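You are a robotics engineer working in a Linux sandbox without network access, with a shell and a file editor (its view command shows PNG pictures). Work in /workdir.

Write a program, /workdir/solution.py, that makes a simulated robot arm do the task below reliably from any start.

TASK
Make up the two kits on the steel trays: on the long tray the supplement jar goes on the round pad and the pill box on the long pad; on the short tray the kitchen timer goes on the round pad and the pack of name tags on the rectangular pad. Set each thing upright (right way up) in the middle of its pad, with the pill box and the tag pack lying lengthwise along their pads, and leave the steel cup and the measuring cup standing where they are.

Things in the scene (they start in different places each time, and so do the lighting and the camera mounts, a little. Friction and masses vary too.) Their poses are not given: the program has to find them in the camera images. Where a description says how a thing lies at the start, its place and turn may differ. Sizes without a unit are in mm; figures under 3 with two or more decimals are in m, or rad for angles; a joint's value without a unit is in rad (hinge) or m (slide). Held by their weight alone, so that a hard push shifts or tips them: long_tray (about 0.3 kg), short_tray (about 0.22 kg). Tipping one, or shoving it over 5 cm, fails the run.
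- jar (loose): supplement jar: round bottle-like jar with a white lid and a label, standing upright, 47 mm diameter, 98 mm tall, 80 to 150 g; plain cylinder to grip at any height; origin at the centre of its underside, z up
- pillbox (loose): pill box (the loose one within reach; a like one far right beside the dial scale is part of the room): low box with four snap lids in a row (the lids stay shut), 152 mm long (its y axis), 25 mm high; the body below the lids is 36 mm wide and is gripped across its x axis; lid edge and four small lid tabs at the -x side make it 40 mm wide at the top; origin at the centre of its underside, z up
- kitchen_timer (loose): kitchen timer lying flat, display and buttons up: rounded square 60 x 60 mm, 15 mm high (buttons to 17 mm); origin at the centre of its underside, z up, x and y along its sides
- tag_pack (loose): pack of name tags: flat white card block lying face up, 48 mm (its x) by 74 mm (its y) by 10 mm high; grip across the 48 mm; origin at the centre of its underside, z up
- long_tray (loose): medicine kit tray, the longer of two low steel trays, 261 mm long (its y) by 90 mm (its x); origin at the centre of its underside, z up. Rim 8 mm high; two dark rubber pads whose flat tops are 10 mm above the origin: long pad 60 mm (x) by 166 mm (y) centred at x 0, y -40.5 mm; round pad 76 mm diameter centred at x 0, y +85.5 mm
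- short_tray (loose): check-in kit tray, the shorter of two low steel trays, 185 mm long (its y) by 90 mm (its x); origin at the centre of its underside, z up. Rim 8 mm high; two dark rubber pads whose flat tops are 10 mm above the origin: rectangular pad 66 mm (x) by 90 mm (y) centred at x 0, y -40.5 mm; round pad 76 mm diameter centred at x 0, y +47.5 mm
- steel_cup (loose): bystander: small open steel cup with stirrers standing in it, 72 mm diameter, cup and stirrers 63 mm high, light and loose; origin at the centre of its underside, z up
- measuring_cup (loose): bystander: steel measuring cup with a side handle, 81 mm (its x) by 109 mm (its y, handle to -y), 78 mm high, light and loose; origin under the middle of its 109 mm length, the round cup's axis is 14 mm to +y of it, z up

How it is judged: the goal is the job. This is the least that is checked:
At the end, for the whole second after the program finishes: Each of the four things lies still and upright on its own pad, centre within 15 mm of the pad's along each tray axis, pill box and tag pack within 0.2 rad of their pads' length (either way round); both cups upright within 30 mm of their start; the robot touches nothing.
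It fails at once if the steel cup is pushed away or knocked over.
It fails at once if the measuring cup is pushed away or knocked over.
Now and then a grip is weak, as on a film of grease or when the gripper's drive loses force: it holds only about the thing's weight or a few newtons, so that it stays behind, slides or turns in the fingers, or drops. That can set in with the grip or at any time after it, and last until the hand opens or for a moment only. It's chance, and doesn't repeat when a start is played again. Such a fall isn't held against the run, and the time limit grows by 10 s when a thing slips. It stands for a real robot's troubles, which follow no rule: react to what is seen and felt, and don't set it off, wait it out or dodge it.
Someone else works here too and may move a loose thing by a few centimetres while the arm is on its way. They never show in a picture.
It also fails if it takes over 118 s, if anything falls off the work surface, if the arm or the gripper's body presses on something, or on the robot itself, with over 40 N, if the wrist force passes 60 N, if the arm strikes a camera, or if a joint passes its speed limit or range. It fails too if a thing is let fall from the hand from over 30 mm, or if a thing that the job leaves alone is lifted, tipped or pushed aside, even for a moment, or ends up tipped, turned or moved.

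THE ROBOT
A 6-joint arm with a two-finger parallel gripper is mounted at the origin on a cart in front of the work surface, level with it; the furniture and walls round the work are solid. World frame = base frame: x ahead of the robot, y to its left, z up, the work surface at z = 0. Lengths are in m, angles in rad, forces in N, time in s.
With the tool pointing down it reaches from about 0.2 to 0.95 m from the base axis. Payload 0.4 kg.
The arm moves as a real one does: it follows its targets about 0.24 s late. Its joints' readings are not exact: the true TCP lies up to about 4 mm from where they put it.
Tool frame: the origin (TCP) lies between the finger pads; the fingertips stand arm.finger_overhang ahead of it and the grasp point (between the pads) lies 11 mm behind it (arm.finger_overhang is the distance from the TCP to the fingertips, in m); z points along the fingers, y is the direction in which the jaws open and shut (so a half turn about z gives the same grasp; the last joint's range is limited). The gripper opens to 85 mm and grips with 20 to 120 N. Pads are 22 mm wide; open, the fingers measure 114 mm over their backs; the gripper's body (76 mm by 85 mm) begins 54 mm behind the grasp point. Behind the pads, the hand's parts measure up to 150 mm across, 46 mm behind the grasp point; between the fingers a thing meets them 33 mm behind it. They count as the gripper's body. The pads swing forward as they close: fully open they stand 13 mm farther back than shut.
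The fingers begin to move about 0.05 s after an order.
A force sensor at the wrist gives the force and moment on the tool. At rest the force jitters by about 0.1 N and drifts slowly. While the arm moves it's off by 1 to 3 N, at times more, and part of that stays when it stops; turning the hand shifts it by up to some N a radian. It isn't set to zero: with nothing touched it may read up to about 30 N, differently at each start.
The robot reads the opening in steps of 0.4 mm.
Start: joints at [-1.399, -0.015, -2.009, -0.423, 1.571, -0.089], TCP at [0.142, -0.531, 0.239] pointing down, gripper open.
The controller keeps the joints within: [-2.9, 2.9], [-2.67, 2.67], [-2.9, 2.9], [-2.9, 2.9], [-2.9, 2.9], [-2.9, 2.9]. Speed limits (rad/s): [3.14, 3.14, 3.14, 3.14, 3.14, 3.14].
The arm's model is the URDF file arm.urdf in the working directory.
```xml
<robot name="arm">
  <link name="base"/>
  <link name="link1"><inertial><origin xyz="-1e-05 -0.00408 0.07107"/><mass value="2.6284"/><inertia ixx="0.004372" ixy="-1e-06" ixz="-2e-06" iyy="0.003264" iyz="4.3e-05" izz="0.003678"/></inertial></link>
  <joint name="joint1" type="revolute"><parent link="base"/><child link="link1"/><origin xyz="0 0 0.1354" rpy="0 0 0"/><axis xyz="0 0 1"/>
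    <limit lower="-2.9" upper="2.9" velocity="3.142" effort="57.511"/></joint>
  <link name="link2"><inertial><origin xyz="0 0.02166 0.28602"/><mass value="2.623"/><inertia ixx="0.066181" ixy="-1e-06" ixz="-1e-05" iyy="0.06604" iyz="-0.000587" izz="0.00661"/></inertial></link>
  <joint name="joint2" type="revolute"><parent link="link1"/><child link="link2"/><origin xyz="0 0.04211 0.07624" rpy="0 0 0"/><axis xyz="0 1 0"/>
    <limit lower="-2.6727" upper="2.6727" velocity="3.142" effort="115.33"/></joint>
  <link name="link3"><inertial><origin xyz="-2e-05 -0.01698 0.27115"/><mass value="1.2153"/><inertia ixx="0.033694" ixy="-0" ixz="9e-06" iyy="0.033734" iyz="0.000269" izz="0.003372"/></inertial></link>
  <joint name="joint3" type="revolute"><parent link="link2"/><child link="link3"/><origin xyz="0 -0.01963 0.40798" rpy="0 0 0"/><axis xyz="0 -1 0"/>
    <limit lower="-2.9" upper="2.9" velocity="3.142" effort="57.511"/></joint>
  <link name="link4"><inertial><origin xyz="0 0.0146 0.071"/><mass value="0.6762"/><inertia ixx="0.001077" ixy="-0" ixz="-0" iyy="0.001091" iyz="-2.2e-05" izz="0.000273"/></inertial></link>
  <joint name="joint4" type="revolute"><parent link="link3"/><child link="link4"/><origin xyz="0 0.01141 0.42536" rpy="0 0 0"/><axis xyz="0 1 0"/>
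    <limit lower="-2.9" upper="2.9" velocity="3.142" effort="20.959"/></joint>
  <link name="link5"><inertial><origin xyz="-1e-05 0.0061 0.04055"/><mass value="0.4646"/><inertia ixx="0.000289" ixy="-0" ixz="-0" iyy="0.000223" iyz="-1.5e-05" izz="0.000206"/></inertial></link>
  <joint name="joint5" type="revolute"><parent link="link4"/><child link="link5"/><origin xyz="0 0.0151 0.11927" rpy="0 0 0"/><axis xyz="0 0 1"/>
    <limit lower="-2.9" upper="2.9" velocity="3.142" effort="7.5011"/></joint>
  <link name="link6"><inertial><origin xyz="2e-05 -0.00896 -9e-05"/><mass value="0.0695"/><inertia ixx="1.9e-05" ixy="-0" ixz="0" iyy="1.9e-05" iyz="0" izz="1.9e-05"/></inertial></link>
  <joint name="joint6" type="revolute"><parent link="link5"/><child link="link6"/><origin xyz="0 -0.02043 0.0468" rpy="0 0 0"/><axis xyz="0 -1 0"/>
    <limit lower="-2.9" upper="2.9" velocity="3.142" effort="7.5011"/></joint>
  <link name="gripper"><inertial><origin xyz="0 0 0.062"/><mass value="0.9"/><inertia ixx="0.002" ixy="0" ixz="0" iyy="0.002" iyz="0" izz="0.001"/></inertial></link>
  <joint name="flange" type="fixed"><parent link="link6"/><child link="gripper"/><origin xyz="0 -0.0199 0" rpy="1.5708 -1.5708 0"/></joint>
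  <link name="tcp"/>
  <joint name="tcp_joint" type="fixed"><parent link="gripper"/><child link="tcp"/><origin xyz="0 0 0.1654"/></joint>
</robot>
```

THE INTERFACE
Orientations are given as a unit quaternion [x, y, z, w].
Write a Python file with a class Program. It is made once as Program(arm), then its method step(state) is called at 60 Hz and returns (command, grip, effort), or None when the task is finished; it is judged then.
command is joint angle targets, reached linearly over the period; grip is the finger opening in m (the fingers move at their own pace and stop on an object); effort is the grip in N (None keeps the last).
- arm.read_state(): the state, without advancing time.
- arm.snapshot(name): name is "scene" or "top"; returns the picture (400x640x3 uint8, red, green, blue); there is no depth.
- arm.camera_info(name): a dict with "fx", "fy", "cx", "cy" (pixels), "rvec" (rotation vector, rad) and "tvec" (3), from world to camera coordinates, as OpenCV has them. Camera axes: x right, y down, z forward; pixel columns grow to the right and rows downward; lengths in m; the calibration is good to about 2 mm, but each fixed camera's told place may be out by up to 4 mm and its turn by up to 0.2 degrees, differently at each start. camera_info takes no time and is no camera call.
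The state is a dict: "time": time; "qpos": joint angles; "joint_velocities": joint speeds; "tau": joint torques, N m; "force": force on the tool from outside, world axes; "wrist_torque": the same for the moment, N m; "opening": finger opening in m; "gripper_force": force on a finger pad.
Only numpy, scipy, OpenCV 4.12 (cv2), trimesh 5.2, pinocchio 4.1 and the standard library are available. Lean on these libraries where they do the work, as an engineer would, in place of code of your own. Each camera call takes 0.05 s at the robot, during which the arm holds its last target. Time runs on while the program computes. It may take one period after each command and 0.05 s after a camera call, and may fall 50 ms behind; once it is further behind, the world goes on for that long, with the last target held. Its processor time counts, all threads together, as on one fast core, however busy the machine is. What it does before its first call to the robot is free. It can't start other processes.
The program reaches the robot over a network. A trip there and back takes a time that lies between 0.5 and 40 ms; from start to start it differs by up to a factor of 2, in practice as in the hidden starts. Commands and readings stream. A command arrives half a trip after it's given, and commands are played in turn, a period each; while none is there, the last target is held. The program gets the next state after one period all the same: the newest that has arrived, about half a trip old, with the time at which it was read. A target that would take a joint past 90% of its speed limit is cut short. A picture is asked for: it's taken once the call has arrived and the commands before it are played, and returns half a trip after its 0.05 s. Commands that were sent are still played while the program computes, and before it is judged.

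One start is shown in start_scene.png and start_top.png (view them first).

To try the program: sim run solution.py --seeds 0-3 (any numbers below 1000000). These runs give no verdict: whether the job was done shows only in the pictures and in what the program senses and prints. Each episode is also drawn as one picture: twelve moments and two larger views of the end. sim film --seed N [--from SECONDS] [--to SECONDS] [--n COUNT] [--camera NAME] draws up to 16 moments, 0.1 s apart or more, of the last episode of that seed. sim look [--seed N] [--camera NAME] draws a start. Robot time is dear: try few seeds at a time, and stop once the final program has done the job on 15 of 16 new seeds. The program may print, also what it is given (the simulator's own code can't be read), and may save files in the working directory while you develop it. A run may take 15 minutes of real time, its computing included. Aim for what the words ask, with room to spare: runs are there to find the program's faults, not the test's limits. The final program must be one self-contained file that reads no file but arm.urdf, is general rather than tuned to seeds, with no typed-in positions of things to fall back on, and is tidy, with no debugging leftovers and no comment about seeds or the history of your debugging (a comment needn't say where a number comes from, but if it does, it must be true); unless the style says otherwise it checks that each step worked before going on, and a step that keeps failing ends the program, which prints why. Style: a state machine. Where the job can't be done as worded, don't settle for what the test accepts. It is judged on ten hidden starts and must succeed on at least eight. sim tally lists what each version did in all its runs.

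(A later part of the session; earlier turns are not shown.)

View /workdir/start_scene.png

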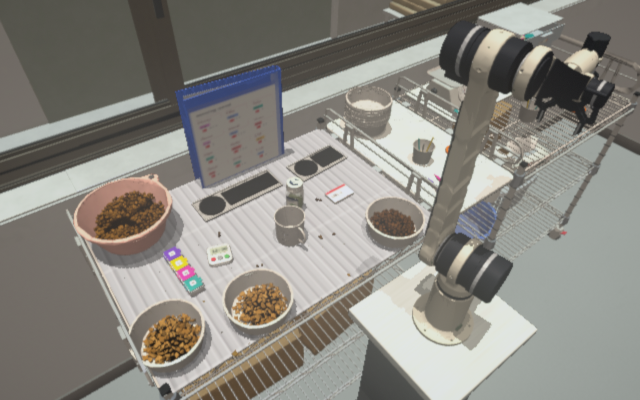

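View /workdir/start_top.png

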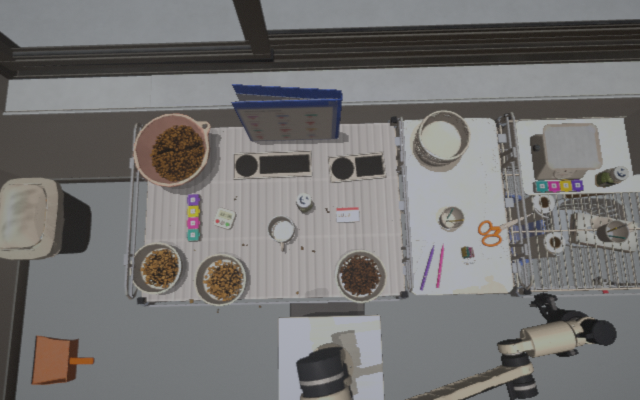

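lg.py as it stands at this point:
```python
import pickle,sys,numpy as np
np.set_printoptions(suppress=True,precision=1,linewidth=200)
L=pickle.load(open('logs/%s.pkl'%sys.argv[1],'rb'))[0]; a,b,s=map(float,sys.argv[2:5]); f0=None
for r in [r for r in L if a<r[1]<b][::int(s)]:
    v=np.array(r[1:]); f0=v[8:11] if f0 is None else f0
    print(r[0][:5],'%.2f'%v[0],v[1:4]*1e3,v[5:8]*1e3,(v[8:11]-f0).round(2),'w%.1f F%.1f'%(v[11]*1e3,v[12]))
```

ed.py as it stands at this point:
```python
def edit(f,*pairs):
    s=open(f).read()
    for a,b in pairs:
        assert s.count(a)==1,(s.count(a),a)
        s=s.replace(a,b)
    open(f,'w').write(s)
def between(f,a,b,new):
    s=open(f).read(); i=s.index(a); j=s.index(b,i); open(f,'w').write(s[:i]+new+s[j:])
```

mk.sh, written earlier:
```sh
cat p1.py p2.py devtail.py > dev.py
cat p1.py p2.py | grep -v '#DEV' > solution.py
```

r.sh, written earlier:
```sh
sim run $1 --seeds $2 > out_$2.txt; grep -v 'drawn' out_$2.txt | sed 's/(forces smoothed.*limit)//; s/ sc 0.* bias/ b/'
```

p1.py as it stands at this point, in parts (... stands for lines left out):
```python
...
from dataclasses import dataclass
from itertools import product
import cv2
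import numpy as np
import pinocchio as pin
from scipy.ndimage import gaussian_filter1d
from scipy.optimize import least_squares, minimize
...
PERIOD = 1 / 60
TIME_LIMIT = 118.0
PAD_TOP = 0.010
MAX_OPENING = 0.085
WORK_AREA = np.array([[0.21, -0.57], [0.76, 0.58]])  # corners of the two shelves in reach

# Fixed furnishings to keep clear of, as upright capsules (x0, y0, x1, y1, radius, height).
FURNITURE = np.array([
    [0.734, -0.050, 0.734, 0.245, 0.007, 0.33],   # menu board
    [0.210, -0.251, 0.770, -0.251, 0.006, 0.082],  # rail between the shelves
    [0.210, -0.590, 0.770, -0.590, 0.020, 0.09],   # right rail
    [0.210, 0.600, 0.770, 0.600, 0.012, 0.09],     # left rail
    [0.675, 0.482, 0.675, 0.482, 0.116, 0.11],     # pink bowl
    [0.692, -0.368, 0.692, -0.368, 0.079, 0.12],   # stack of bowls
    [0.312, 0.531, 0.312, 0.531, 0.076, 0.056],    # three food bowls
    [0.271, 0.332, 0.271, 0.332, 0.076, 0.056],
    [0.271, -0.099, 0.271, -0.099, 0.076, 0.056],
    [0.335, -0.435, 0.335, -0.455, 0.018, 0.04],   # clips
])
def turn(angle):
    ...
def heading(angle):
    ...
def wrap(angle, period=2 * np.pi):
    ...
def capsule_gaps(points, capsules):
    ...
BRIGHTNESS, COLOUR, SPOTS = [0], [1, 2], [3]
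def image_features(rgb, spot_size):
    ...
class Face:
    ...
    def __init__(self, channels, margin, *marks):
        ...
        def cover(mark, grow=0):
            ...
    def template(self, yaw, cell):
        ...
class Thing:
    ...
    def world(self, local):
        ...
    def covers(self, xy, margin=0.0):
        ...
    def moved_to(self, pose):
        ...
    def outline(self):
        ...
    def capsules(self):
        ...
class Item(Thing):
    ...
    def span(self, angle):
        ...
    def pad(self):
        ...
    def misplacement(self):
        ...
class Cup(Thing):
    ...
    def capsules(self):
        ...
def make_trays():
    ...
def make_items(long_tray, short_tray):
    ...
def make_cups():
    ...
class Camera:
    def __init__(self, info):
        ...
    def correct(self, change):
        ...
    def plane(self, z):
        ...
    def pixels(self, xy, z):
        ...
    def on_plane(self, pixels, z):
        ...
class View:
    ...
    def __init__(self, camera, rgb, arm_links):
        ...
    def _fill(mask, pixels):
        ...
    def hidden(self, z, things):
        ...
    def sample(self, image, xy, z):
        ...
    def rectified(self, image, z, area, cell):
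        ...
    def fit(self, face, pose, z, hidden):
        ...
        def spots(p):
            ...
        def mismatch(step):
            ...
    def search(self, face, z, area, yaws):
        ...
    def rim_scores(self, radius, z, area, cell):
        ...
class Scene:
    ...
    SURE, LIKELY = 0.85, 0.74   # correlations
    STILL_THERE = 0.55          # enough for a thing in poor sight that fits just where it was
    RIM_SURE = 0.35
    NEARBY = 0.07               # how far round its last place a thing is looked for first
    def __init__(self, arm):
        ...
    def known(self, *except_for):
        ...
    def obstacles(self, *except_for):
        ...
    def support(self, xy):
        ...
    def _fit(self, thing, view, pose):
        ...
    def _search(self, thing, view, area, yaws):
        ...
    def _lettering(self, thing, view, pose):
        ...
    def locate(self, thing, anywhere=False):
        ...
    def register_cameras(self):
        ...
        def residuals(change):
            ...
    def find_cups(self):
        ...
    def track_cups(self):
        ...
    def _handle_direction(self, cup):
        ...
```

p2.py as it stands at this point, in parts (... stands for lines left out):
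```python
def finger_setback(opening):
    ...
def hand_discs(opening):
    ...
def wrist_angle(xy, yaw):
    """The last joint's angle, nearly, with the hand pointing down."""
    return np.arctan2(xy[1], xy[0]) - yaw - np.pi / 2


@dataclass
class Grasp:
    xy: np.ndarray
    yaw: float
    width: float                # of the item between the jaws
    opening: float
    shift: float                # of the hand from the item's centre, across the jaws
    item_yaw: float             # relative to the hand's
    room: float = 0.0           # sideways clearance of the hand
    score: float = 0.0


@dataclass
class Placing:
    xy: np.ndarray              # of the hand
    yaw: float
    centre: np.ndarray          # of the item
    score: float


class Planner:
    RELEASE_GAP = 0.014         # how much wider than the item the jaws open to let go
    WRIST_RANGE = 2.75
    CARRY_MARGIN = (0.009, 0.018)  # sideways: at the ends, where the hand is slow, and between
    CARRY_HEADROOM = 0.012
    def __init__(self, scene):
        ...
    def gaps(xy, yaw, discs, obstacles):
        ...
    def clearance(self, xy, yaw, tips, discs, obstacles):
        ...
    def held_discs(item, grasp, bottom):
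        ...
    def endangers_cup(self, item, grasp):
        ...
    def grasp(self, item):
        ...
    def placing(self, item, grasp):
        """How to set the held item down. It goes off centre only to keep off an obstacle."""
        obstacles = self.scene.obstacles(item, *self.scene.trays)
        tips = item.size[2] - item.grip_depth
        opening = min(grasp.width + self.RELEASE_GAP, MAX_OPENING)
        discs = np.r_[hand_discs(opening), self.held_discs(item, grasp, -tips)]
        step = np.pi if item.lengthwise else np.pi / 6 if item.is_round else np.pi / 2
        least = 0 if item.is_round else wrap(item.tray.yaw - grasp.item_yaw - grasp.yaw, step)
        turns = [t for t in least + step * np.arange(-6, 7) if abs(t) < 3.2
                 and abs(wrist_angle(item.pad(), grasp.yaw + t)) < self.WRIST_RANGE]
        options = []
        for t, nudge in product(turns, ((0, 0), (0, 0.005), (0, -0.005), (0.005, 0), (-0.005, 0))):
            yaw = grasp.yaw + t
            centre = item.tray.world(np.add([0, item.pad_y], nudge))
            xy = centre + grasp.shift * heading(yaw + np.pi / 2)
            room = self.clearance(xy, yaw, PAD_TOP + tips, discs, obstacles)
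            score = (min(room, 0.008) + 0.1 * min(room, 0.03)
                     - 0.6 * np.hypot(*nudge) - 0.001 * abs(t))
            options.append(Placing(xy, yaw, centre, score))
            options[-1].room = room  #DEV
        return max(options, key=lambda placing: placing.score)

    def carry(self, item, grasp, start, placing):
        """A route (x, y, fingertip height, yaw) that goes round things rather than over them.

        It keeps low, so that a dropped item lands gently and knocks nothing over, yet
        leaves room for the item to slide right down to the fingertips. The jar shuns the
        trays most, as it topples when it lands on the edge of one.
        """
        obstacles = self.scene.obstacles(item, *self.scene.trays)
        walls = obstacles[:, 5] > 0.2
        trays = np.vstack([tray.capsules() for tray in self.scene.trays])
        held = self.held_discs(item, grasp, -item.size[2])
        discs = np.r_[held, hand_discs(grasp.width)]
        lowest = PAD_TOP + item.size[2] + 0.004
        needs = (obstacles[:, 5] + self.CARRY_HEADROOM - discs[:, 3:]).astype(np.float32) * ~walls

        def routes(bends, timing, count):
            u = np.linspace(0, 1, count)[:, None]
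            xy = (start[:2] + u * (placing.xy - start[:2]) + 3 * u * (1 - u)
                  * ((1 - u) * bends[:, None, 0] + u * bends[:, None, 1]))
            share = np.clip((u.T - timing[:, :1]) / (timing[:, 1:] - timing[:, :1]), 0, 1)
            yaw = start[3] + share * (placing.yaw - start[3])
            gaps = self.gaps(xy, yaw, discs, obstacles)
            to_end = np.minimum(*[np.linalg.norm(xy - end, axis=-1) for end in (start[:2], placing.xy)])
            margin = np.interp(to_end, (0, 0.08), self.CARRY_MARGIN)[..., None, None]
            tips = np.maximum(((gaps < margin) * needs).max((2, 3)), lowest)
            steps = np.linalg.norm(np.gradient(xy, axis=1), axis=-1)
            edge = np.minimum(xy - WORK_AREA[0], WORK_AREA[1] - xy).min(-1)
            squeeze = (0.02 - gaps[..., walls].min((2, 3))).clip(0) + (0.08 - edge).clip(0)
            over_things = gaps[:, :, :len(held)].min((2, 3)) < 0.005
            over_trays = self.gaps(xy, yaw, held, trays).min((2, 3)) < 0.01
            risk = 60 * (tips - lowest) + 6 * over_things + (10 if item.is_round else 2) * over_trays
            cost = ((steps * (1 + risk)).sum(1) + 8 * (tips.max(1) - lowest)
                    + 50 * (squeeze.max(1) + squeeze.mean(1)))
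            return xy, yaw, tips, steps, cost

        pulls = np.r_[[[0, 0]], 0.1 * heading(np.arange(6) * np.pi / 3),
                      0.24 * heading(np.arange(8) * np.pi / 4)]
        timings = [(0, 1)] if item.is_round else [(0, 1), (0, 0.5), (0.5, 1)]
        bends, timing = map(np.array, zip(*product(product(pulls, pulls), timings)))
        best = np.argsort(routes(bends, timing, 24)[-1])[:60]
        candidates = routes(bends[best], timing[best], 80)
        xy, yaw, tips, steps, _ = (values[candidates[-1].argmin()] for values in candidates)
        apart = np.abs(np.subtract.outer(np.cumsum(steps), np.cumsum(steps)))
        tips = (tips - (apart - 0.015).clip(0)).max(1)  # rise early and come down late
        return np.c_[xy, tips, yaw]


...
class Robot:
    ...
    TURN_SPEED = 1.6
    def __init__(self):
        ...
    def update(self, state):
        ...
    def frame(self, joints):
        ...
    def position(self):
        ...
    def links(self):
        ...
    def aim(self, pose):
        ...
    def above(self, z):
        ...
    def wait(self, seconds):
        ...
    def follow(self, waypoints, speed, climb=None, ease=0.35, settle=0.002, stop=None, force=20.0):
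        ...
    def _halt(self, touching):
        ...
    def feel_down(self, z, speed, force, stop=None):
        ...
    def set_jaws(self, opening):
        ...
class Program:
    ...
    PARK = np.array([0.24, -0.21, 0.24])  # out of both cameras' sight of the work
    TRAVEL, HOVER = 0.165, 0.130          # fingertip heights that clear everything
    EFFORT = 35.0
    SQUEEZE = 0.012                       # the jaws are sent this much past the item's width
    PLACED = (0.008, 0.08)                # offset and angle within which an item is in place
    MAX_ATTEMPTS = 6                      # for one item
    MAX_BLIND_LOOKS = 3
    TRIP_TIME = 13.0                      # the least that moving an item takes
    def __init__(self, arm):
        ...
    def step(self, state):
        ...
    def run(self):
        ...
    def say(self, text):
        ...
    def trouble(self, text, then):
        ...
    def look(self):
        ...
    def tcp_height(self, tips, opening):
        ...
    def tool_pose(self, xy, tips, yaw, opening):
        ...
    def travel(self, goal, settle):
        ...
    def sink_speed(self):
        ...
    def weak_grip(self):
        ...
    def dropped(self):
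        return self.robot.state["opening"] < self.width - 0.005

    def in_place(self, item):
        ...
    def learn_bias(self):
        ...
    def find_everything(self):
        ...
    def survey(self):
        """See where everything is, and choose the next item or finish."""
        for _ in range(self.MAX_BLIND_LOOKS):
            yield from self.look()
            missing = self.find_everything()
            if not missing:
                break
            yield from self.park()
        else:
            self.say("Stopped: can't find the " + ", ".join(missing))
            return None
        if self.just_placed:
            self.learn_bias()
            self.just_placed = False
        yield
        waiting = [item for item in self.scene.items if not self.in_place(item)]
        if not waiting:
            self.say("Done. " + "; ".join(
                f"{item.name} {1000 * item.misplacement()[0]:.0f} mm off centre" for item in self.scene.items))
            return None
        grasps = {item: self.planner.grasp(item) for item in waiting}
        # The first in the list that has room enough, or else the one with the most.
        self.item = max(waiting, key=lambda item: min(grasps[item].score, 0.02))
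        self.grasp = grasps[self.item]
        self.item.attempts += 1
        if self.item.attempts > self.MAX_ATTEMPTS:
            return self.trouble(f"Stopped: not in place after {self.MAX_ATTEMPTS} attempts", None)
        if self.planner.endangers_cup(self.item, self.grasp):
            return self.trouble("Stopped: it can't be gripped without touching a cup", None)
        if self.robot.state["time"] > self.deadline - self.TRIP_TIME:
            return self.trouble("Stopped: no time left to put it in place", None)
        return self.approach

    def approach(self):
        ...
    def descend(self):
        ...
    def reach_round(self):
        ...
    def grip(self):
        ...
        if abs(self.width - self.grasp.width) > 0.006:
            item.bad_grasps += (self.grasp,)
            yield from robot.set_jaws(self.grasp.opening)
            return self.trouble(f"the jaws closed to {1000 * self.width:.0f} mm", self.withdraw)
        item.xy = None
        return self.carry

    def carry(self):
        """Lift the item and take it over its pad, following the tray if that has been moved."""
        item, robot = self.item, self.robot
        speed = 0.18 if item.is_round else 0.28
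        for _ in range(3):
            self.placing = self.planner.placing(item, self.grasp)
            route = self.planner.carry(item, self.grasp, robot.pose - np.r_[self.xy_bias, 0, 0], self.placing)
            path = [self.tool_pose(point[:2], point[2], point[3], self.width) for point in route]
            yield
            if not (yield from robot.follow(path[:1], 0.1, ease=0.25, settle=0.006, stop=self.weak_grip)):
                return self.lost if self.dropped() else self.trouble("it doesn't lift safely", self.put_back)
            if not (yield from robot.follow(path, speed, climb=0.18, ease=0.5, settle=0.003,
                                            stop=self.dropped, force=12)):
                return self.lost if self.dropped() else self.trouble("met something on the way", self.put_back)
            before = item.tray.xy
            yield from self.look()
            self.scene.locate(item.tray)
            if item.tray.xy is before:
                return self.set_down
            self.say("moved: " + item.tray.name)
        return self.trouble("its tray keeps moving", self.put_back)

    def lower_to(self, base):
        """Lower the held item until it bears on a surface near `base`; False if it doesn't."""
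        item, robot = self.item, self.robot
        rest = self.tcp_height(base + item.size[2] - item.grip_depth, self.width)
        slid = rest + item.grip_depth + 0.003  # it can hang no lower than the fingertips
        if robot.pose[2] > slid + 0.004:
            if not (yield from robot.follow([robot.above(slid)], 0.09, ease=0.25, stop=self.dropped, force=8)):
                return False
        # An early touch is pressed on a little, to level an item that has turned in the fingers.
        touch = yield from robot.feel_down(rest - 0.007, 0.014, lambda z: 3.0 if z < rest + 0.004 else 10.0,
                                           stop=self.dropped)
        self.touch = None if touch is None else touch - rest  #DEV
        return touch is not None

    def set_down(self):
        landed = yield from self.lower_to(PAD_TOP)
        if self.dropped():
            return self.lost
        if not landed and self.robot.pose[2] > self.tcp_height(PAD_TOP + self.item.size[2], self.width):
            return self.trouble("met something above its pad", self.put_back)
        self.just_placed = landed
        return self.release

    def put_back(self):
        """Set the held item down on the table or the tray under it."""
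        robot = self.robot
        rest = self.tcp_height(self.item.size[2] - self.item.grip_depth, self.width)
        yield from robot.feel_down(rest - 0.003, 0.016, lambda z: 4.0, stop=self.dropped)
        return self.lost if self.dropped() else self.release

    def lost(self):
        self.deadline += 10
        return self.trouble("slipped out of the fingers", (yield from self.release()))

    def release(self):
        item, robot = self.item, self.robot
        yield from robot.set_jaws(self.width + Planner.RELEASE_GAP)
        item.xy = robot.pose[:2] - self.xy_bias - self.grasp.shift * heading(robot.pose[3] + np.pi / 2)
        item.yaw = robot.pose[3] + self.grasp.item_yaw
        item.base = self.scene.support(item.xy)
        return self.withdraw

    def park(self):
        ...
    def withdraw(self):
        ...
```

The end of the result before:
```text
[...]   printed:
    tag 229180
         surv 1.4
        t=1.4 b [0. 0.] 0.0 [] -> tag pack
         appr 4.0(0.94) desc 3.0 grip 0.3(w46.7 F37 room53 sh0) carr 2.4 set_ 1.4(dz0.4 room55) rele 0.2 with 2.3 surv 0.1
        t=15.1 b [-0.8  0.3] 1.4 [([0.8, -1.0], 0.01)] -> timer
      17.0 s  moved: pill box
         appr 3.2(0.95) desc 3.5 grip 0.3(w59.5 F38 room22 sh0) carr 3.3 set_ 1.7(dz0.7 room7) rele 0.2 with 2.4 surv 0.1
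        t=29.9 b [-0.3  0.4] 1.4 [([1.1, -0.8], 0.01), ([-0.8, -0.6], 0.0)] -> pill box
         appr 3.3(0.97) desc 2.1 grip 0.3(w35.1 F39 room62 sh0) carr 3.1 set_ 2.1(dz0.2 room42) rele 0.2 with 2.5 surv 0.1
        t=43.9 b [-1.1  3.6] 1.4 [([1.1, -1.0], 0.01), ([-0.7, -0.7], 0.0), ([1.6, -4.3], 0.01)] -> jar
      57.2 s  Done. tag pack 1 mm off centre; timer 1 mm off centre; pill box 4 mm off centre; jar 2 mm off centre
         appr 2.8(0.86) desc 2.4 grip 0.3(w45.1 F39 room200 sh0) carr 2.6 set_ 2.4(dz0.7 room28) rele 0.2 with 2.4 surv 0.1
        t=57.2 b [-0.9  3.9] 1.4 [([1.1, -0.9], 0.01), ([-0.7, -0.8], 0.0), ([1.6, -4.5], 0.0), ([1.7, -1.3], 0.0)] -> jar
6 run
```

```bash
cd /workdir; python lg.py 4153 52.8 55.7 8; python - <<'E'
import pickle,numpy as np
ps=pickle.load(open('logs/4153.pkl','rb'))[1]; print(ps[-1]['things'])
E
```

View /workdir/pics/film_48_20.png

```bash
ls -t /workdir/pics | head
```

```text
carry 52.81 [ 621.2 -156.2  127.2] [ 571.3 -138.4  115.1] [0. 0. 0.] w35.1 F38.3
carry 52.94 [ 640.1 -160.3  127.3] [ 596.3 -149.1  123.9] [ 0.6 -0.6  1.1] w35.1 F38.3
carry 53.08 [ 644.6 -161.   127.3] [ 619.2 -156.7  127.6] [ 1.4 -0.2 -0.3] w35.1 F38.3
carry 53.21 [ 644.7 -161.   127.3] [ 633.  -161.3  128.7] [ 0.8  0.1 -0.3] w35.1 F38.3
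carry 53.34 [ 644.7 -161.   127.3] [ 639.6 -162.3  128.2] [ 1.4  0.8 -0.1] w35.1 F38.3
set_d 53.58 [ 644.7 -161.   127.2] [ 643.6 -161.4  127.4] [ 0.9  0.7 -0.5] w35.1 F38.3
set_d 53.71 [ 644.7 -161.   123.6] [ 644.3 -161.1  127.2] [ 1.   0.7 -0.1] w35.1 F38.3
set_d 53.84 [ 644.7 -161.   112.3] [ 644.4 -160.9  125.5] [ 1.6  0.5 -0.3] w35.1 F38.3
set_d 53.98 [ 644.7 -161.   100.3] [ 646.5 -161.4  121.3] [ 1.3 -0.1  0.1] w35.1 F38.3
set_d 54.11 [ 644.7 -161.    88.3] [ 646.1 -161.3  110.9] [1.2 0.6 0.2] w35.1 F38.3
set_d 54.24 [ 644.7 -161.    76.3] [ 645.8 -161.2   99.3] [0.3 1.4 5.2] w35.1 F39.1
set_d 54.38 [ 647.2 -161.2   97. ] [ 647.3 -160.    91. ] [0.6 0.2 4.8] w35.1 F39.3
set_d 54.51 [ 647.2 -161.2   97. ] [ 647.4 -159.7   91. ] [1.9 0.7 4.5] w35.1 F39.2
put_b 54.64 [ 647.2 -161.2   95.9] [ 646.3 -159.1   91.8] [1.4 0.7 1.4] w35.1 F38.9
put_b 54.77 [ 647.2 -161.2   93.8] [ 645.4 -158.8   91.9] [1.4 1.  1. ] w35.1 F38.8
put_b 54.91 [ 647.2 -161.2   91.6] [ 646.1 -158.8   92.6] [ 1.   0.7 -0.1] w35.1 F38.6
put_b 55.04 [ 647.2 -161.2   89.5] [ 646.3 -160.2   93.2] [1.2 0.4 0.2] w35.1 F38.6
put_b 55.17 [ 647.2 -161.2   87.4] [ 646.8 -161.2   92.4] [0.8 1.2 1.1] w35.1 F38.7
put_b 55.31 [ 647.2 -161.2   85.2] [ 647.7 -162.2   91.4] [0.3 1.3 4.2] w35.1 F39.1
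put_b 55.44 [ 647.2 -161.2   90.7] [ 648.8 -162.3   90.2] [-0.1  2.   6.5] w35.1 F39.4
relea 55.58 [ 647.2 -161.2   90.7] [ 649.  -162.3   89.8] [-0.1  2.3  6.6] w35.1 F39.5
{'long tray': (array([ 0.64520899, -0.1292364 ]), np.float64(0.013323664181794648), 0.0), 'short tray': (array([0.58456286, 0.14884344]), np.float64(0.19424977764557916), 0.0), 'tag pack': (array([0.59376867, 0.10841151]), np.float64(0.19041355885111333), 0.01), 'timer': (array([0.57720155, 0.19448228]), np.float64(1.7465722804803399), 0.01), 'pill box': (array([ 0.64568197, -0.16473324]), np.float64(0.013323664181794648), 0.01), 'jar': (array([ 0.64207679, -0.04788178]), np.float64(2.5664806640153657), 0.01), 'measuring cup': (array([0.456, 0.255]), np.float64(3.0892327760299634), 0.0), 'steel cup': (array([ 0.441, -0.402]), 0.0, 0.0)}
```

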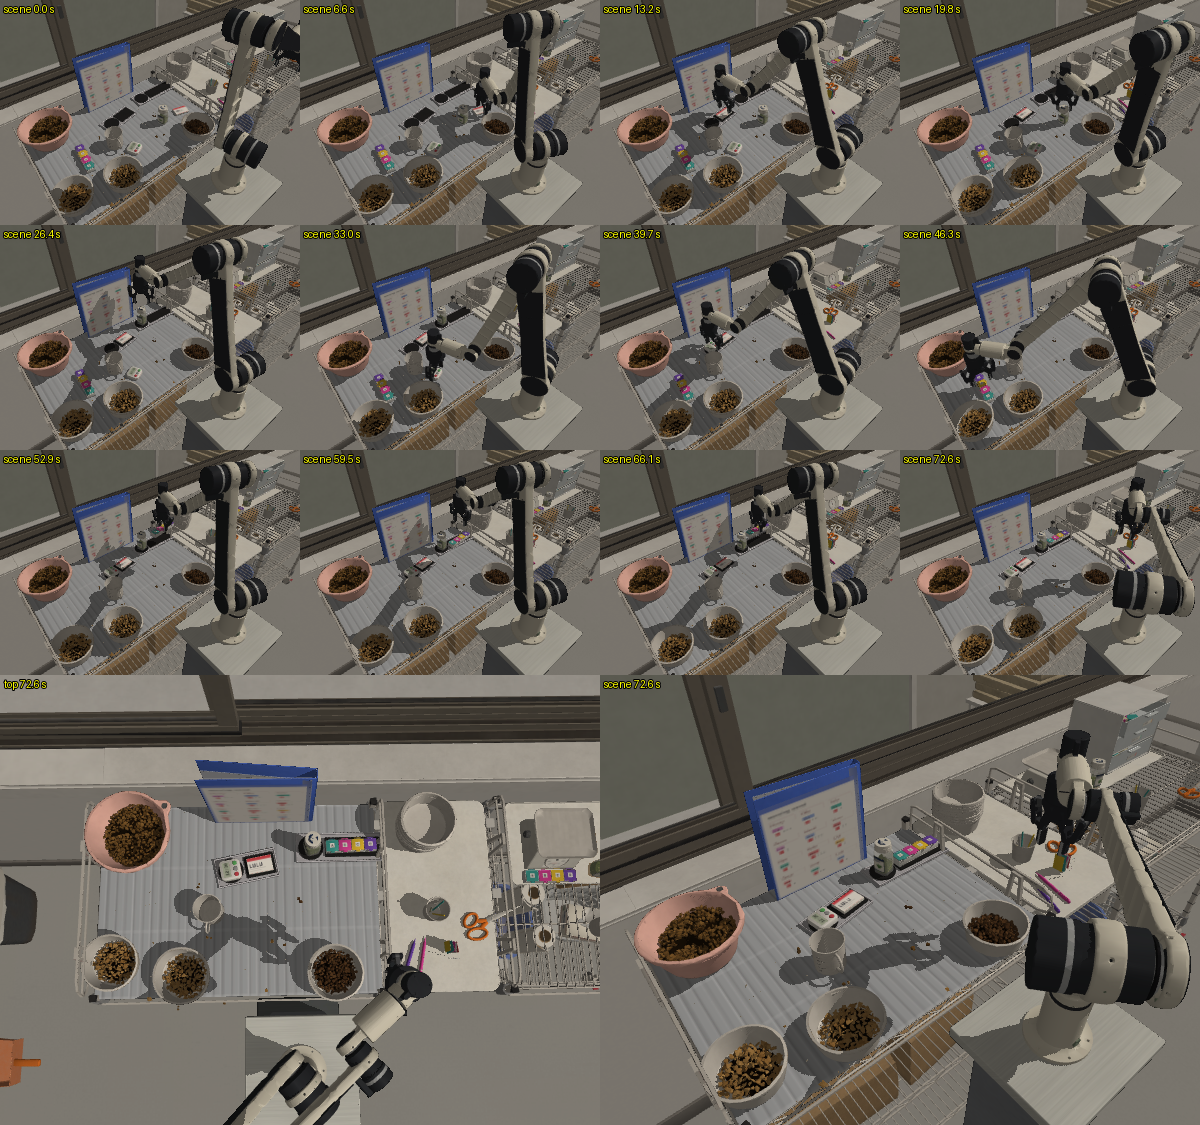

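```text
film_48_23.png
film_48_22.png
film_48_21.png
film_48_20.png
film_48_19.png
film_48_18.png
part_0_11.png
film_42_11.png
film_42_10.png
film_42_9.png
```

```bash
cd /workdir; python - <<'E'
from ed import *
edit('p1.py',("[0.210, -0.251, 0.770, -0.251, 0.006, 0.082]","[0.210, -0.250, 0.770, -0.250, 0.010, 0.088]"))
edit('p2.py',
("""    centre: np.ndarray          # of the item
    score: float
""","""    centre: np.ndarray          # of the item
    room: float
    score: float
    entry: np.ndarray = None    # where the hand comes down before it moves in sideways
"""),
("""            score = (min(room, 0.008) + 0.1 * min(room, 0.03)
                     - 0.6 * np.hypot(*nudge) - 0.001 * abs(t))
            options.append(Placing(xy, yaw, centre, score))
            options[-1].room = room  #DEV
        return max(options, key=lambda placing: placing.score)
""","""            score = min(room, 0.006) + 0.1 * min(room, 0.03) - 0.6 * np.hypot(*nudge) - 0.001 * abs(t)
            options.append(Placing(xy, yaw, centre, room, score))
        best = max(options, key=lambda placing: placing.score)
        entries = best.xy + (0.013 if best.room < 0.009 else 0) * heading(np.arange(8) * np.pi / 4)
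        best.entry = max(entries, key=lambda xy: self.clearance(xy, best.yaw, PAD_TOP + tips, discs, obstacles))
        return best
"""),
("def carry(self, item, grasp, start, placing):","def carry(self, item, grasp, start, goal, goal_yaw):"),
("(placing.xy - start[:2])","(goal - start[:2])"),("(placing.yaw - start[3])","(goal_yaw - start[3])"),("(start[:2], placing.xy)","(start[:2], goal)"),
("self.width - 0.005","self.grasp.width - 0.008"),
("min(grasps[item].score, 0.02)","min(grasps[item].score, 0.018)"),
)
between('p2.py','    def carry(self):','    def lost(self)','''    def carry(self):
        """Lift the item and take it over its pad, following the tray if that has been moved."""
        item = self.item
        for _ in range(3):
            self.placing = self.planner.placing(item, self.grasp)
            if not (yield from self.take_to(self.placing.entry, self.placing.yaw, self.weak_grip)):
                return self.setback("the grip is weak" if self.weak_grip() else "met something on the way")
            before = item.tray.xy
            yield from self.look()
            self.scene.locate(item.tray)
            if item.tray.xy is before:
                return self.set_down
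            self.say("moved: " + item.tray.name)
        return self.setback("its tray keeps moving")

    def take_to(self, xy, yaw, give_up):
        """Lift the held item, unless `give_up()`, and carry it; False if it doesn't get there."""
        robot = self.robot
        route = self.planner.carry(self.item, self.grasp, robot.pose - np.r_[self.xy_bias, 0, 0], xy, yaw)
        path = [self.tool_pose(point[:2], point[2], point[3], self.width) for point in route]
        yield
        return ((yield from robot.follow(path[:1], 0.1, ease=0.25, settle=0.006, stop=give_up))
                and (yield from robot.follow(path, 0.18 if self.item.is_round else 0.28, climb=0.18, ease=0.5,
                                             settle=0.003, stop=self.dropped, force=12)))

    def lower_to(self, xy, base):
        """Lower the held item onto a surface near height `base`; False if it isn't borne there."""
        item, robot = self.item, self.robot
        rest = self.tcp_height(base + item.size[2] - item.grip_depth, self.width)
        slid = rest + item.grip_depth + 0.003  # it can hang no lower than the fingertips
        if robot.pose[2] > slid + 0.003:
            if not (yield from robot.follow([robot.above(slid)], 0.09, ease=0.25, stop=self.dropped, force=6)):
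                return False
        if np.linalg.norm(xy + self.xy_bias - robot.pose[:2]) > 0.002:
            yield from robot.follow([np.r_[xy + self.xy_bias, robot.pose[2:]]], 0.015, ease=0.15,
                                    settle=0.001, stop=self.dropped, force=4)
        # An early touch is pressed on a little, to level an item that has turned in the fingers.
        touch = yield from robot.feel_down(rest - 0.012, 0.014, lambda z: 3.0 if z < rest + 0.004 else 10.0,
                                           stop=self.dropped)
        self.touch = None if touch is None else touch - rest  #DEV
        return touch is not None and not self.dropped()

    def setback(self, text):
        return self.lost if self.dropped() else self.trouble(text, self.put_back)

    def set_down(self):
        self.just_placed = yield from self.lower_to(self.placing.xy, PAD_TOP)
        return self.release if self.just_placed else self.setback("it won't go down on its pad")

    def put_back(self):
        """Set the held item down where it was picked up."""
        grasp = self.grasp
        there = np.linalg.norm(grasp.xy + self.xy_bias - self.robot.pose[:2]) < 0.01
        if there or (yield from self.take_to(grasp.xy, grasp.yaw, self.dropped)):
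            if (yield from self.lower_to(grasp.xy, self.item.base)):
                return self.release
        return self.lost if self.dropped() else self.trouble("Stopped: it can't be set down safely", None)

''')
E
sed -i 's/g.yaw\],p)/g.yaw],p.entry,p.yaw)/' t2.py; sh mk.sh; python t2.py | cut -c1-2,17- | sed -n '4p;8p;14p;19,21p' ; sh r.sh dev.py 20-20; sh r.sh dev.py 100-105
```

```text
0301 | tag r 19 s  0 p 72 z 14 q-0.4 -1.2 | tim r 62 s  0 p 13 z 14 q-0.9 -1.0 | pil r 17 s  0 p 45 z100 q-0.8 -1.8 | jar r 26 s  0 p 24 z 14 q 0.6  0.7 0.03 0.03
07.00 | tag r 20 s -8 p 77 z 14 q-0.8 -1.4 | tim r 29 s  0 p 18 z 32 q-0.9 -1.2 | jar r 75 s  0 p 57 z 14 q-0.4 -0.5 | pil r  6 s  0 p 24 z100 q-0.7 -1.5 0.01 0.17
13.00 | tag r 21 s  0 p 67 z 14 q 1.5  2.1 | tim r 83 s  0 p 13 z 39 q-1.4 -1.0 | jar r 26 s  0 p 44 z 14 q-1.4 -1.0 | pil r 18 s-38 p 24 z100 q-0.9 -1.6 0.01 0.15
18.00 | tim r 34 s  0 p 69 z 14 q-1.3 -1.1 | pil r 59 s  0 p 10 z100 q-0.9 -1.6 | jar r 99 s  0 p 24 z 14 q-1.4 -1.7 | tag r 18 s  8 p -0 z 14 q 1.2  0.3 0.01 0.10
1900 | tag r 21 s 16 p 42 z 14 q 0.9  1.6 | tim r 19 s  0 p 13 z 14 q-1.4 -1.4 | jar r 41 s  0 p 75 z 14 q 0.3 -0.3 | pil r 76 s  0 p -0 z100 q-0.9 -1.8 0.01 0.17
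2001 | tag r 16 s  0 p 67 z 14 q 1.5  1.6 | jar r 99 s  0 p 29 z 14 q 0.7  0.7 | tim r 11 s -8 p 18 z 17 q 0.0 -1.5 | pil r 41 s  0 p -4 z120 q 0.8  1.3 0.01 0.14
seed 20: ran (62.2 s, 1.76 s of it while the program computed)
  peaks : {'wrist_N': 20.91, 'joint_speed': 0.66}; upsets: ['pillbox was moved 26 mm at 29.2 s']
  printed:
    tag 4153
         surv 1.5
        t=1.5 b [0. 0.] 0.0 [] -> tag pack
         appr 3.2(0.96) desc 3.0 grip 0.3(w46.7 F37 room16 sh0) carr 2.6 set_ 1.4(dz0.2 room67) rele 0.2 with 2.4 surv 0.1
        t=14.8 b [-0.7 -0.1] 1.3 [([0.9, -0.3], 0.0)] -> jar
         appr 2.2(0.86) desc 2.4 grip 0.3(w44.7 F39 room182 sh0) carr 2.7 set_ 2.5(dz0.7 room28) rele 0.2 with 2.1 surv 0.1
        t=27.4 b [0.1 3.4] 1.3 [([0.9, -0.3], 0.0), ([-1.9, -4.3], 0.0)] -> timer
      29.4 s  moved: pill box
         appr 3.3(0.94) desc 3.6 grip 0.3(w58.7 F38 room11 sh-8) carr 2.9 set_ 1.7(dz0.4 room18) rele 0.2 with 2.6 surv 0.1
        t=42.2 b [-1.   3.6] 1.1 [([1.2, -1.0], 0.01), ([1.9, -1.2], 0.0), ([-1.9, -4.3], 0.0)] -> pill box
      60.8 s  Done. tag pack 1 mm off centre; timer 2 mm off centre; pill box 2 mm off centre; jar 4 mm off centre
         appr 3.5(0.96) desc 2.2 grip 0.3(w35.1 F39 room52 sh0) carr 5.1 set_ 4.8(dz0.3 room-4) rele 0.2 with 2.3 surv 0.1
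        t=60.8 b [-0.2  4.8] 1.1 [([1.2, -1.1], 0.0), ([1.8, -1.1], 0.0), ([-0.8, 2.4], 0.01), ([-1.5, -4.4], 0.0)] -> pill box
1 run
seed 100: ran (78.96 s, 8.01 s of it while the program computed)
  peaks : {'wrist_N': 24.8, 'joint_speed': 0.59}
  printed:
    tag 395120
         surv 1.6
        t=1.6 b [0. 0.] 0.0 [] -> tag pack
         appr 3.2(0.95) desc 3.0 grip 0.3(w46.7 F37 room40 sh0) carr 2.9 set_ 1.4(dz0.2 room45) rele 0.2 with 2.5 surv 0.1
        t=15.2 b [-0.3  1.7] 1.4 [([1.9, -1.7], 0.0)] -> timer
         appr 3.8(0.94) desc 3.5 grip 0.3(w59.1 F38 room32 sh0) carr 2.7 set_ 2.3(dz0.7 room19) rele 0.2 with 2.7 surv 0.1
        t=30.9 b [-0.8  2.6] 1.3 [([2.1, -1.9], 0.0), ([0.6, -1.3], 0.0)] -> pill box
         appr 2.8(0.91) desc 2.2 grip 0.3(w34.7 F56 room42 sh0) carr 4.7 set_ 3.3(dz9.9 room-17) rele 0.2 with 2.4 surv 0.7
        t=47.5 b [-2.1  3.8] 1.3 [([0.6, -1.3], 0.0), ([-2.5, -2.5], 0.03)] -> jar
      49.1 s  moved: tag pack
         appr 2.5(0.73) desc 2.5 grip 0.3(w45.1 F40 room177 sh0) carr 3.3 set_ 3.5(dz15.7 room-25) rele 0.2 with 2.2 surv 1.4
        t=63.6 b [-2.1  3.8] 1.3 [([-2.6, -2.5], 0.04), ([7.5, 2.9], 0.0)] -> tag pack
      70.3 s  tag pack: the jaws closed to 36 mm
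      77.5 s  Stopped: can't find the timer
         appr 2.7(0.75) desc 3.2 grip 0.8(w36.3 F0 room22 sh-24) with 1.8 surv 5.4
        t=77.5 b [-2.1  3.8] 1.4 [([-2.6, -2.5], 0.04), ([7.6, 2.8], 0.0)] -> tag pack
seed 101: ran (70.72 s, 2.11 s of it while the program computed)
  peaks : {'wrist_N': 12.73, 'joint_speed': 0.71}
  printed:
    tag 96400
         surv 1.6
        t=1.6 b [0. 0.] 0.0 [] -> tag pack
         appr 4.5(0.96) desc 3.0 grip 0.3(w46.7 F37 room29 sh0) carr 2.1 set_ 1.4(dz0.3 room10) rele 0.2 with 2.6 surv 0.1
        t=16.0 b [-2.7  0.1] 1.5 [([3.4, 0.7], 0.0)] -> timer
      24.5 s  timer: slipped out of the fingers
         appr 2.8(0.85) desc 3.6 grip 0.3(w59.5 F38 room16 sh-8) carr 1.4[WEAK 1.05-1.42] lost 0.3 with 1.8 surv 0.1
        t=26.4 b [-2.7  0.1] 1.4 [([3.4, 0.7], 0.0)] -> pill box
         appr 2.9(0.92) desc 2.2 grip 0.3(w35.1 F38 room72 sh0) carr 4.0 set_ 2.1(dz0.0 room50) rele 0.2 with 2.3 surv 0.1
        t=40.5 b [-2.3 -1.8] 1.4 [([3.3, 0.7], 0.0), ([-0.2, 2.6], 0.0)] -> jar
         appr 2.9(0.90) desc 2.4 grip 0.3(w45.1 F39 room101 sh0) carr 3.2 set_ 2.5(dz0.7 room22) rele 0.2 with 2.1 surv 0.1
        t=54.3 b [-1.8 -1.1] 1.4 [([3.3, 0.8], 0.01), ([0.1, 2.7], 0.0), ([-0.7, -1.2], 0.0)] -> timer
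      69.3 s  Done. tag pack 3 mm off centre; timer 1 mm off centre; pill box 3 mm off centre; jar 1 mm off centre
         appr 3.0(0.90) desc 3.5 grip 0.3(w59.5 F39 room13 sh8) carr 3.4 set_ 1.6(dz0.8 room17) rele 0.2 with 2.8 surv 0.1
        t=69.3 b [-2.3 -1.3] 1.3 [([3.4, 0.6], 0.0), ([1.3, 0.0], 0.0), ([0.0, 2.7], 0.0), ([-0.7, -1.3], 0.0)] -> timer
seed 102: ran (62.02 s, 2.04 s of it while the program computed)
  peaks : {'wrist_N': 14.41, 'joint_speed': 0.63}; upsets: ['pillbox was moved 26 mm at 4.6 s']
  printed:
    tag 436852
         surv 1.6
        t=1.6 b [0. 0.] 0.0 [] -> tag pack
       4.9 s  moved: pill box
         appr 4.7(0.96) desc 3.0 grip 0.3(w46.7 F37 room31 sh0) carr 2.9 set_ 1.4(dz0.1 room46) rele 0.2 with 2.3 surv 0.1
        t=16.7 b [-2.7 -0. ] 1.5 [([3.4, -0.1], 0.0)] -> timer
         appr 3.6(0.89) desc 3.6 grip 0.3(w59.5 F38 room42 sh0) carr 2.1 set_ 1.6(dz0.5 room13) rele 0.2 with 2.3 surv 0.1
        t=30.6 b [-2.2  0.1] 1.4 [([3.8, 0.2], 0.0), ([-0.7, -0.6], 0.0)] -> pill box
         appr 3.7(0.96) desc 2.2 grip 0.3(w35.1 F39 room25 sh0) carr 3.3 set_ 2.1(dz0.2 room44) rele 0.2 with 2.6 surv 0.1
        t=45.2 b [-2.9  0.8] 1.4 [([3.8, 0.2], 0.0), ([-0.8, -0.6], 0.0), ([1.3, -1.3], 0.0)] -> jar
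      60.6 s  Done. tag pack 4 mm off centre; timer 1 mm off centre; pill box 1 mm off centre; jar 1 mm off centre
         appr 2.1(0.88) desc 2.4 grip 0.3(w45.1 F39 room71 sh0) carr 5.3 set_ 2.4(dz0.8 room26) rele 0.2 with 2.5 surv 0.1
        t=60.6 b [-3.   0.9] 1.4 [([3.8, 0.2], 0.0), ([-1.0, -0.7], 0.0), ([1.4, -1.3], 0.0), ([0.5, 0.6], 0.0)] -> jar
seed 103: ran (62.72 s, 2.04 s of it while the program computed)
  peaks : {'wrist_N': 13.15, 'joint_speed': 0.42}; upsets: ['pillbox was moved 18 mm at 18.3 s']
  printed:
    tag 40074
         surv 1.6
        t=1.6 b [0. 0.] 0.0 [] -> timer
         appr 4.4(0.96) desc 3.4 grip 0.3(w59.5 F38 room35 sh0) carr 2.7 set_ 1.7(dz1.0 room38) rele 0.3 with 2.8 surv 0.1
        t=17.3 b [0.3 0.2] 1.3 [([-0.6, -0.4], 0.0)] -> pill box
      19.2 s  moved: pill box
         appr 4.2(0.91) desc 2.2 grip 0.3(w35.1 F56 room75 sh0) carr 3.9 set_ 2.8(dz0.4 room46) rele 0.3 with 2.2 surv 0.2
        t=33.3 b [0.6 1. ] 1.3 [([-0.6, -0.4], 0.0), ([-0.3, -0.9], 0.02)] -> jar
         appr 2.2(0.65) desc 2.4 grip 0.3(w45.1 F39 room59 sh0) carr 2.9 set_ 3.3(dz0.5 room25) rele 0.3 with 2.1 surv 0.1
        t=46.9 b [0.4 1. ] 1.3 [([-0.6, -0.4], 0.0), ([-0.3, -1.0], 0.01), ([0.4, -1.6], 0.0)] -> tag pack
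      61.3 s  Done. tag pack 2 mm off centre; timer 0 mm off centre; pill box 1 mm off centre; jar 2 mm off centre
         appr 4.0(0.98) desc 3.1 grip 0.3(w46.7 F37 room14 sh24) carr 2.5 set_ 1.4(dz0.3 room12) rele 0.2 with 2.7 surv 0.1
        t=61.3 b [-0.   0.5] 1.5 [([1.7, 1.2], 0.0), ([-0.2, -0.3], 0.0), ([-0.2, -1.1], 0.01), ([0.4, -1.5], 0.0)] -> tag pack
seed 104: ran (63.87 s, 1.92 s of it while the program computed)
  peaks : {'wrist_N': 13.9, 'joint_speed': 0.63}
  printed:
    tag 242227
         surv 1.7
        t=1.7 b [0. 0.] 0.0 [] -> tag pack
         appr 4.6(0.97) desc 3.1 grip 0.3(w47.1 F36 room21 sh-8) carr 3.5 set_ 1.4(dz0.5 room24) rele 0.3 with 2.3 surv 0.2
        t=17.3 b [ 1.5 -0.2] 1.4 [([-2.2, 1.1], 0.02)] -> timer
         appr 3.8(0.86) desc 3.6 grip 0.3(w59.5 F38 room20 sh0) carr 2.8 set_ 2.2(dz0.5 room12) rele 0.3 with 2.4 surv 0.1
        t=32.9 b [ 3.4 -0.2] 1.5 [([-1.9, 1.1], 0.02), ([-3.5, -0.5], 0.0)] -> jar
         appr 3.2(0.94) desc 2.5 grip 0.3(w45.1 F39 room161 sh0) carr 3.4 set_ 2.5(dz0.8 room28) rele 0.3 with 2.5 surv 0.1
        t=47.6 b [2.9 1.3] 1.5 [([-1.9, 1.0], 0.02), ([-3.6, -0.4], 0.0), ([1.7, -0.7], 0.0)] -> pill box
      62.5 s  Done. tag pack 2 mm off centre; timer 3 mm off centre; pill box 1 mm off centre; jar 2 mm off centre
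         appr 3.3(0.97) desc 2.2 grip 0.3(w38.7 F35 room20 sh-57) carr 4.0 set_ 2.0(dz0.6 room23) rele 0.3 with 2.5 surv 0.1
        t=62.5 b [3.6 1.4] 1.5 [([-1.9, 1.1], 0.02), ([-3.5, -0.4], 0.0), ([-1.1, 0.6], 0.01), ([1.8, -0.3], 0.0)] -> pill box
seed 105: ran (76.68 s, 2.23 s of it while the program computed)
  peaks : {'wrist_N': 15.35, 'joint_speed': 0.5}; upsets: ['pillbox was moved 29 mm at 27.1 s']
  printed:
    tag 445984
         surv 1.7
        t=1.7 b [0. 0.] 0.0 [] -> timer
         appr 4.1(0.90) desc 3.5 grip 0.3(w59.1 F39 room32 sh0) carr 2.9 set_ 1.7(dz0.4 room33) rele 0.3 with 2.3 surv 0.1
        t=16.9 b [0.  0.4] 1.6 [([-0.5, -0.5], 0.0)] -> tag pack
         appr 3.7(0.95) desc 3.2 grip 0.3(w46.7 F37 room77 sh0) carr 3.9 set_ 1.4(dz0.3 room13) rele 0.2 with 2.3 surv 0.1
        t=32.0 b [-1.6  0.6] 1.4 [([2.6, -1.0], 0.0), ([-0.4, -0.6], 0.0)] -> jar
         appr 2.3(0.89) desc 2.4 grip 0.3(w45.1 F39 room64 sh0) carr 3.6 set_ 2.5(dz0.9 room48) rele 0.3 with 2.5 surv 0.1
        t=46.0 b [-1.6  0.5] 1.4 [([2.6, -0.7], 0.0), ([-0.4, -0.6], 0.0), ([1.7, 1.0], 0.0)] -> pill box
      54.5 s  pill box: the grip is weak
         appr 5.0(0.97) desc 2.7 grip 0.3(w38.7 F35 room-9 sh-57) carr 0.5[WEAK 0.19-0.49] put_ 0.5 rele 0.3 with 2.1 surv 0.2
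        t=57.5 b [-1.6  0.5] 1.4 [([2.6, -0.8], 0.0), ([-0.5, -0.7], 0.0), ([1.7, 1.0], 0.0)] -> pill box
      75.3 s  Done. tag pack 3 mm off centre; timer 1 mm off centre; pill box 2 mm off centre; jar 2 mm off centre
         appr 4.9(0.97) desc 2.7 grip 0.3(w38.7 F35 room-12 sh-57) carr 4.9 set_ 2.0(dz0.7 room25) rele 0.3 with 2.6 surv 0.1
        t=75.3 b [-2.2 -1.1] 1.4 [([2.6, -0.6], 0.0), ([-0.4, -0.5], 0.0), ([2.1, 2.1], 0.04), ([1.5, 0.9], 0.0)] -> pill box
6 run
```

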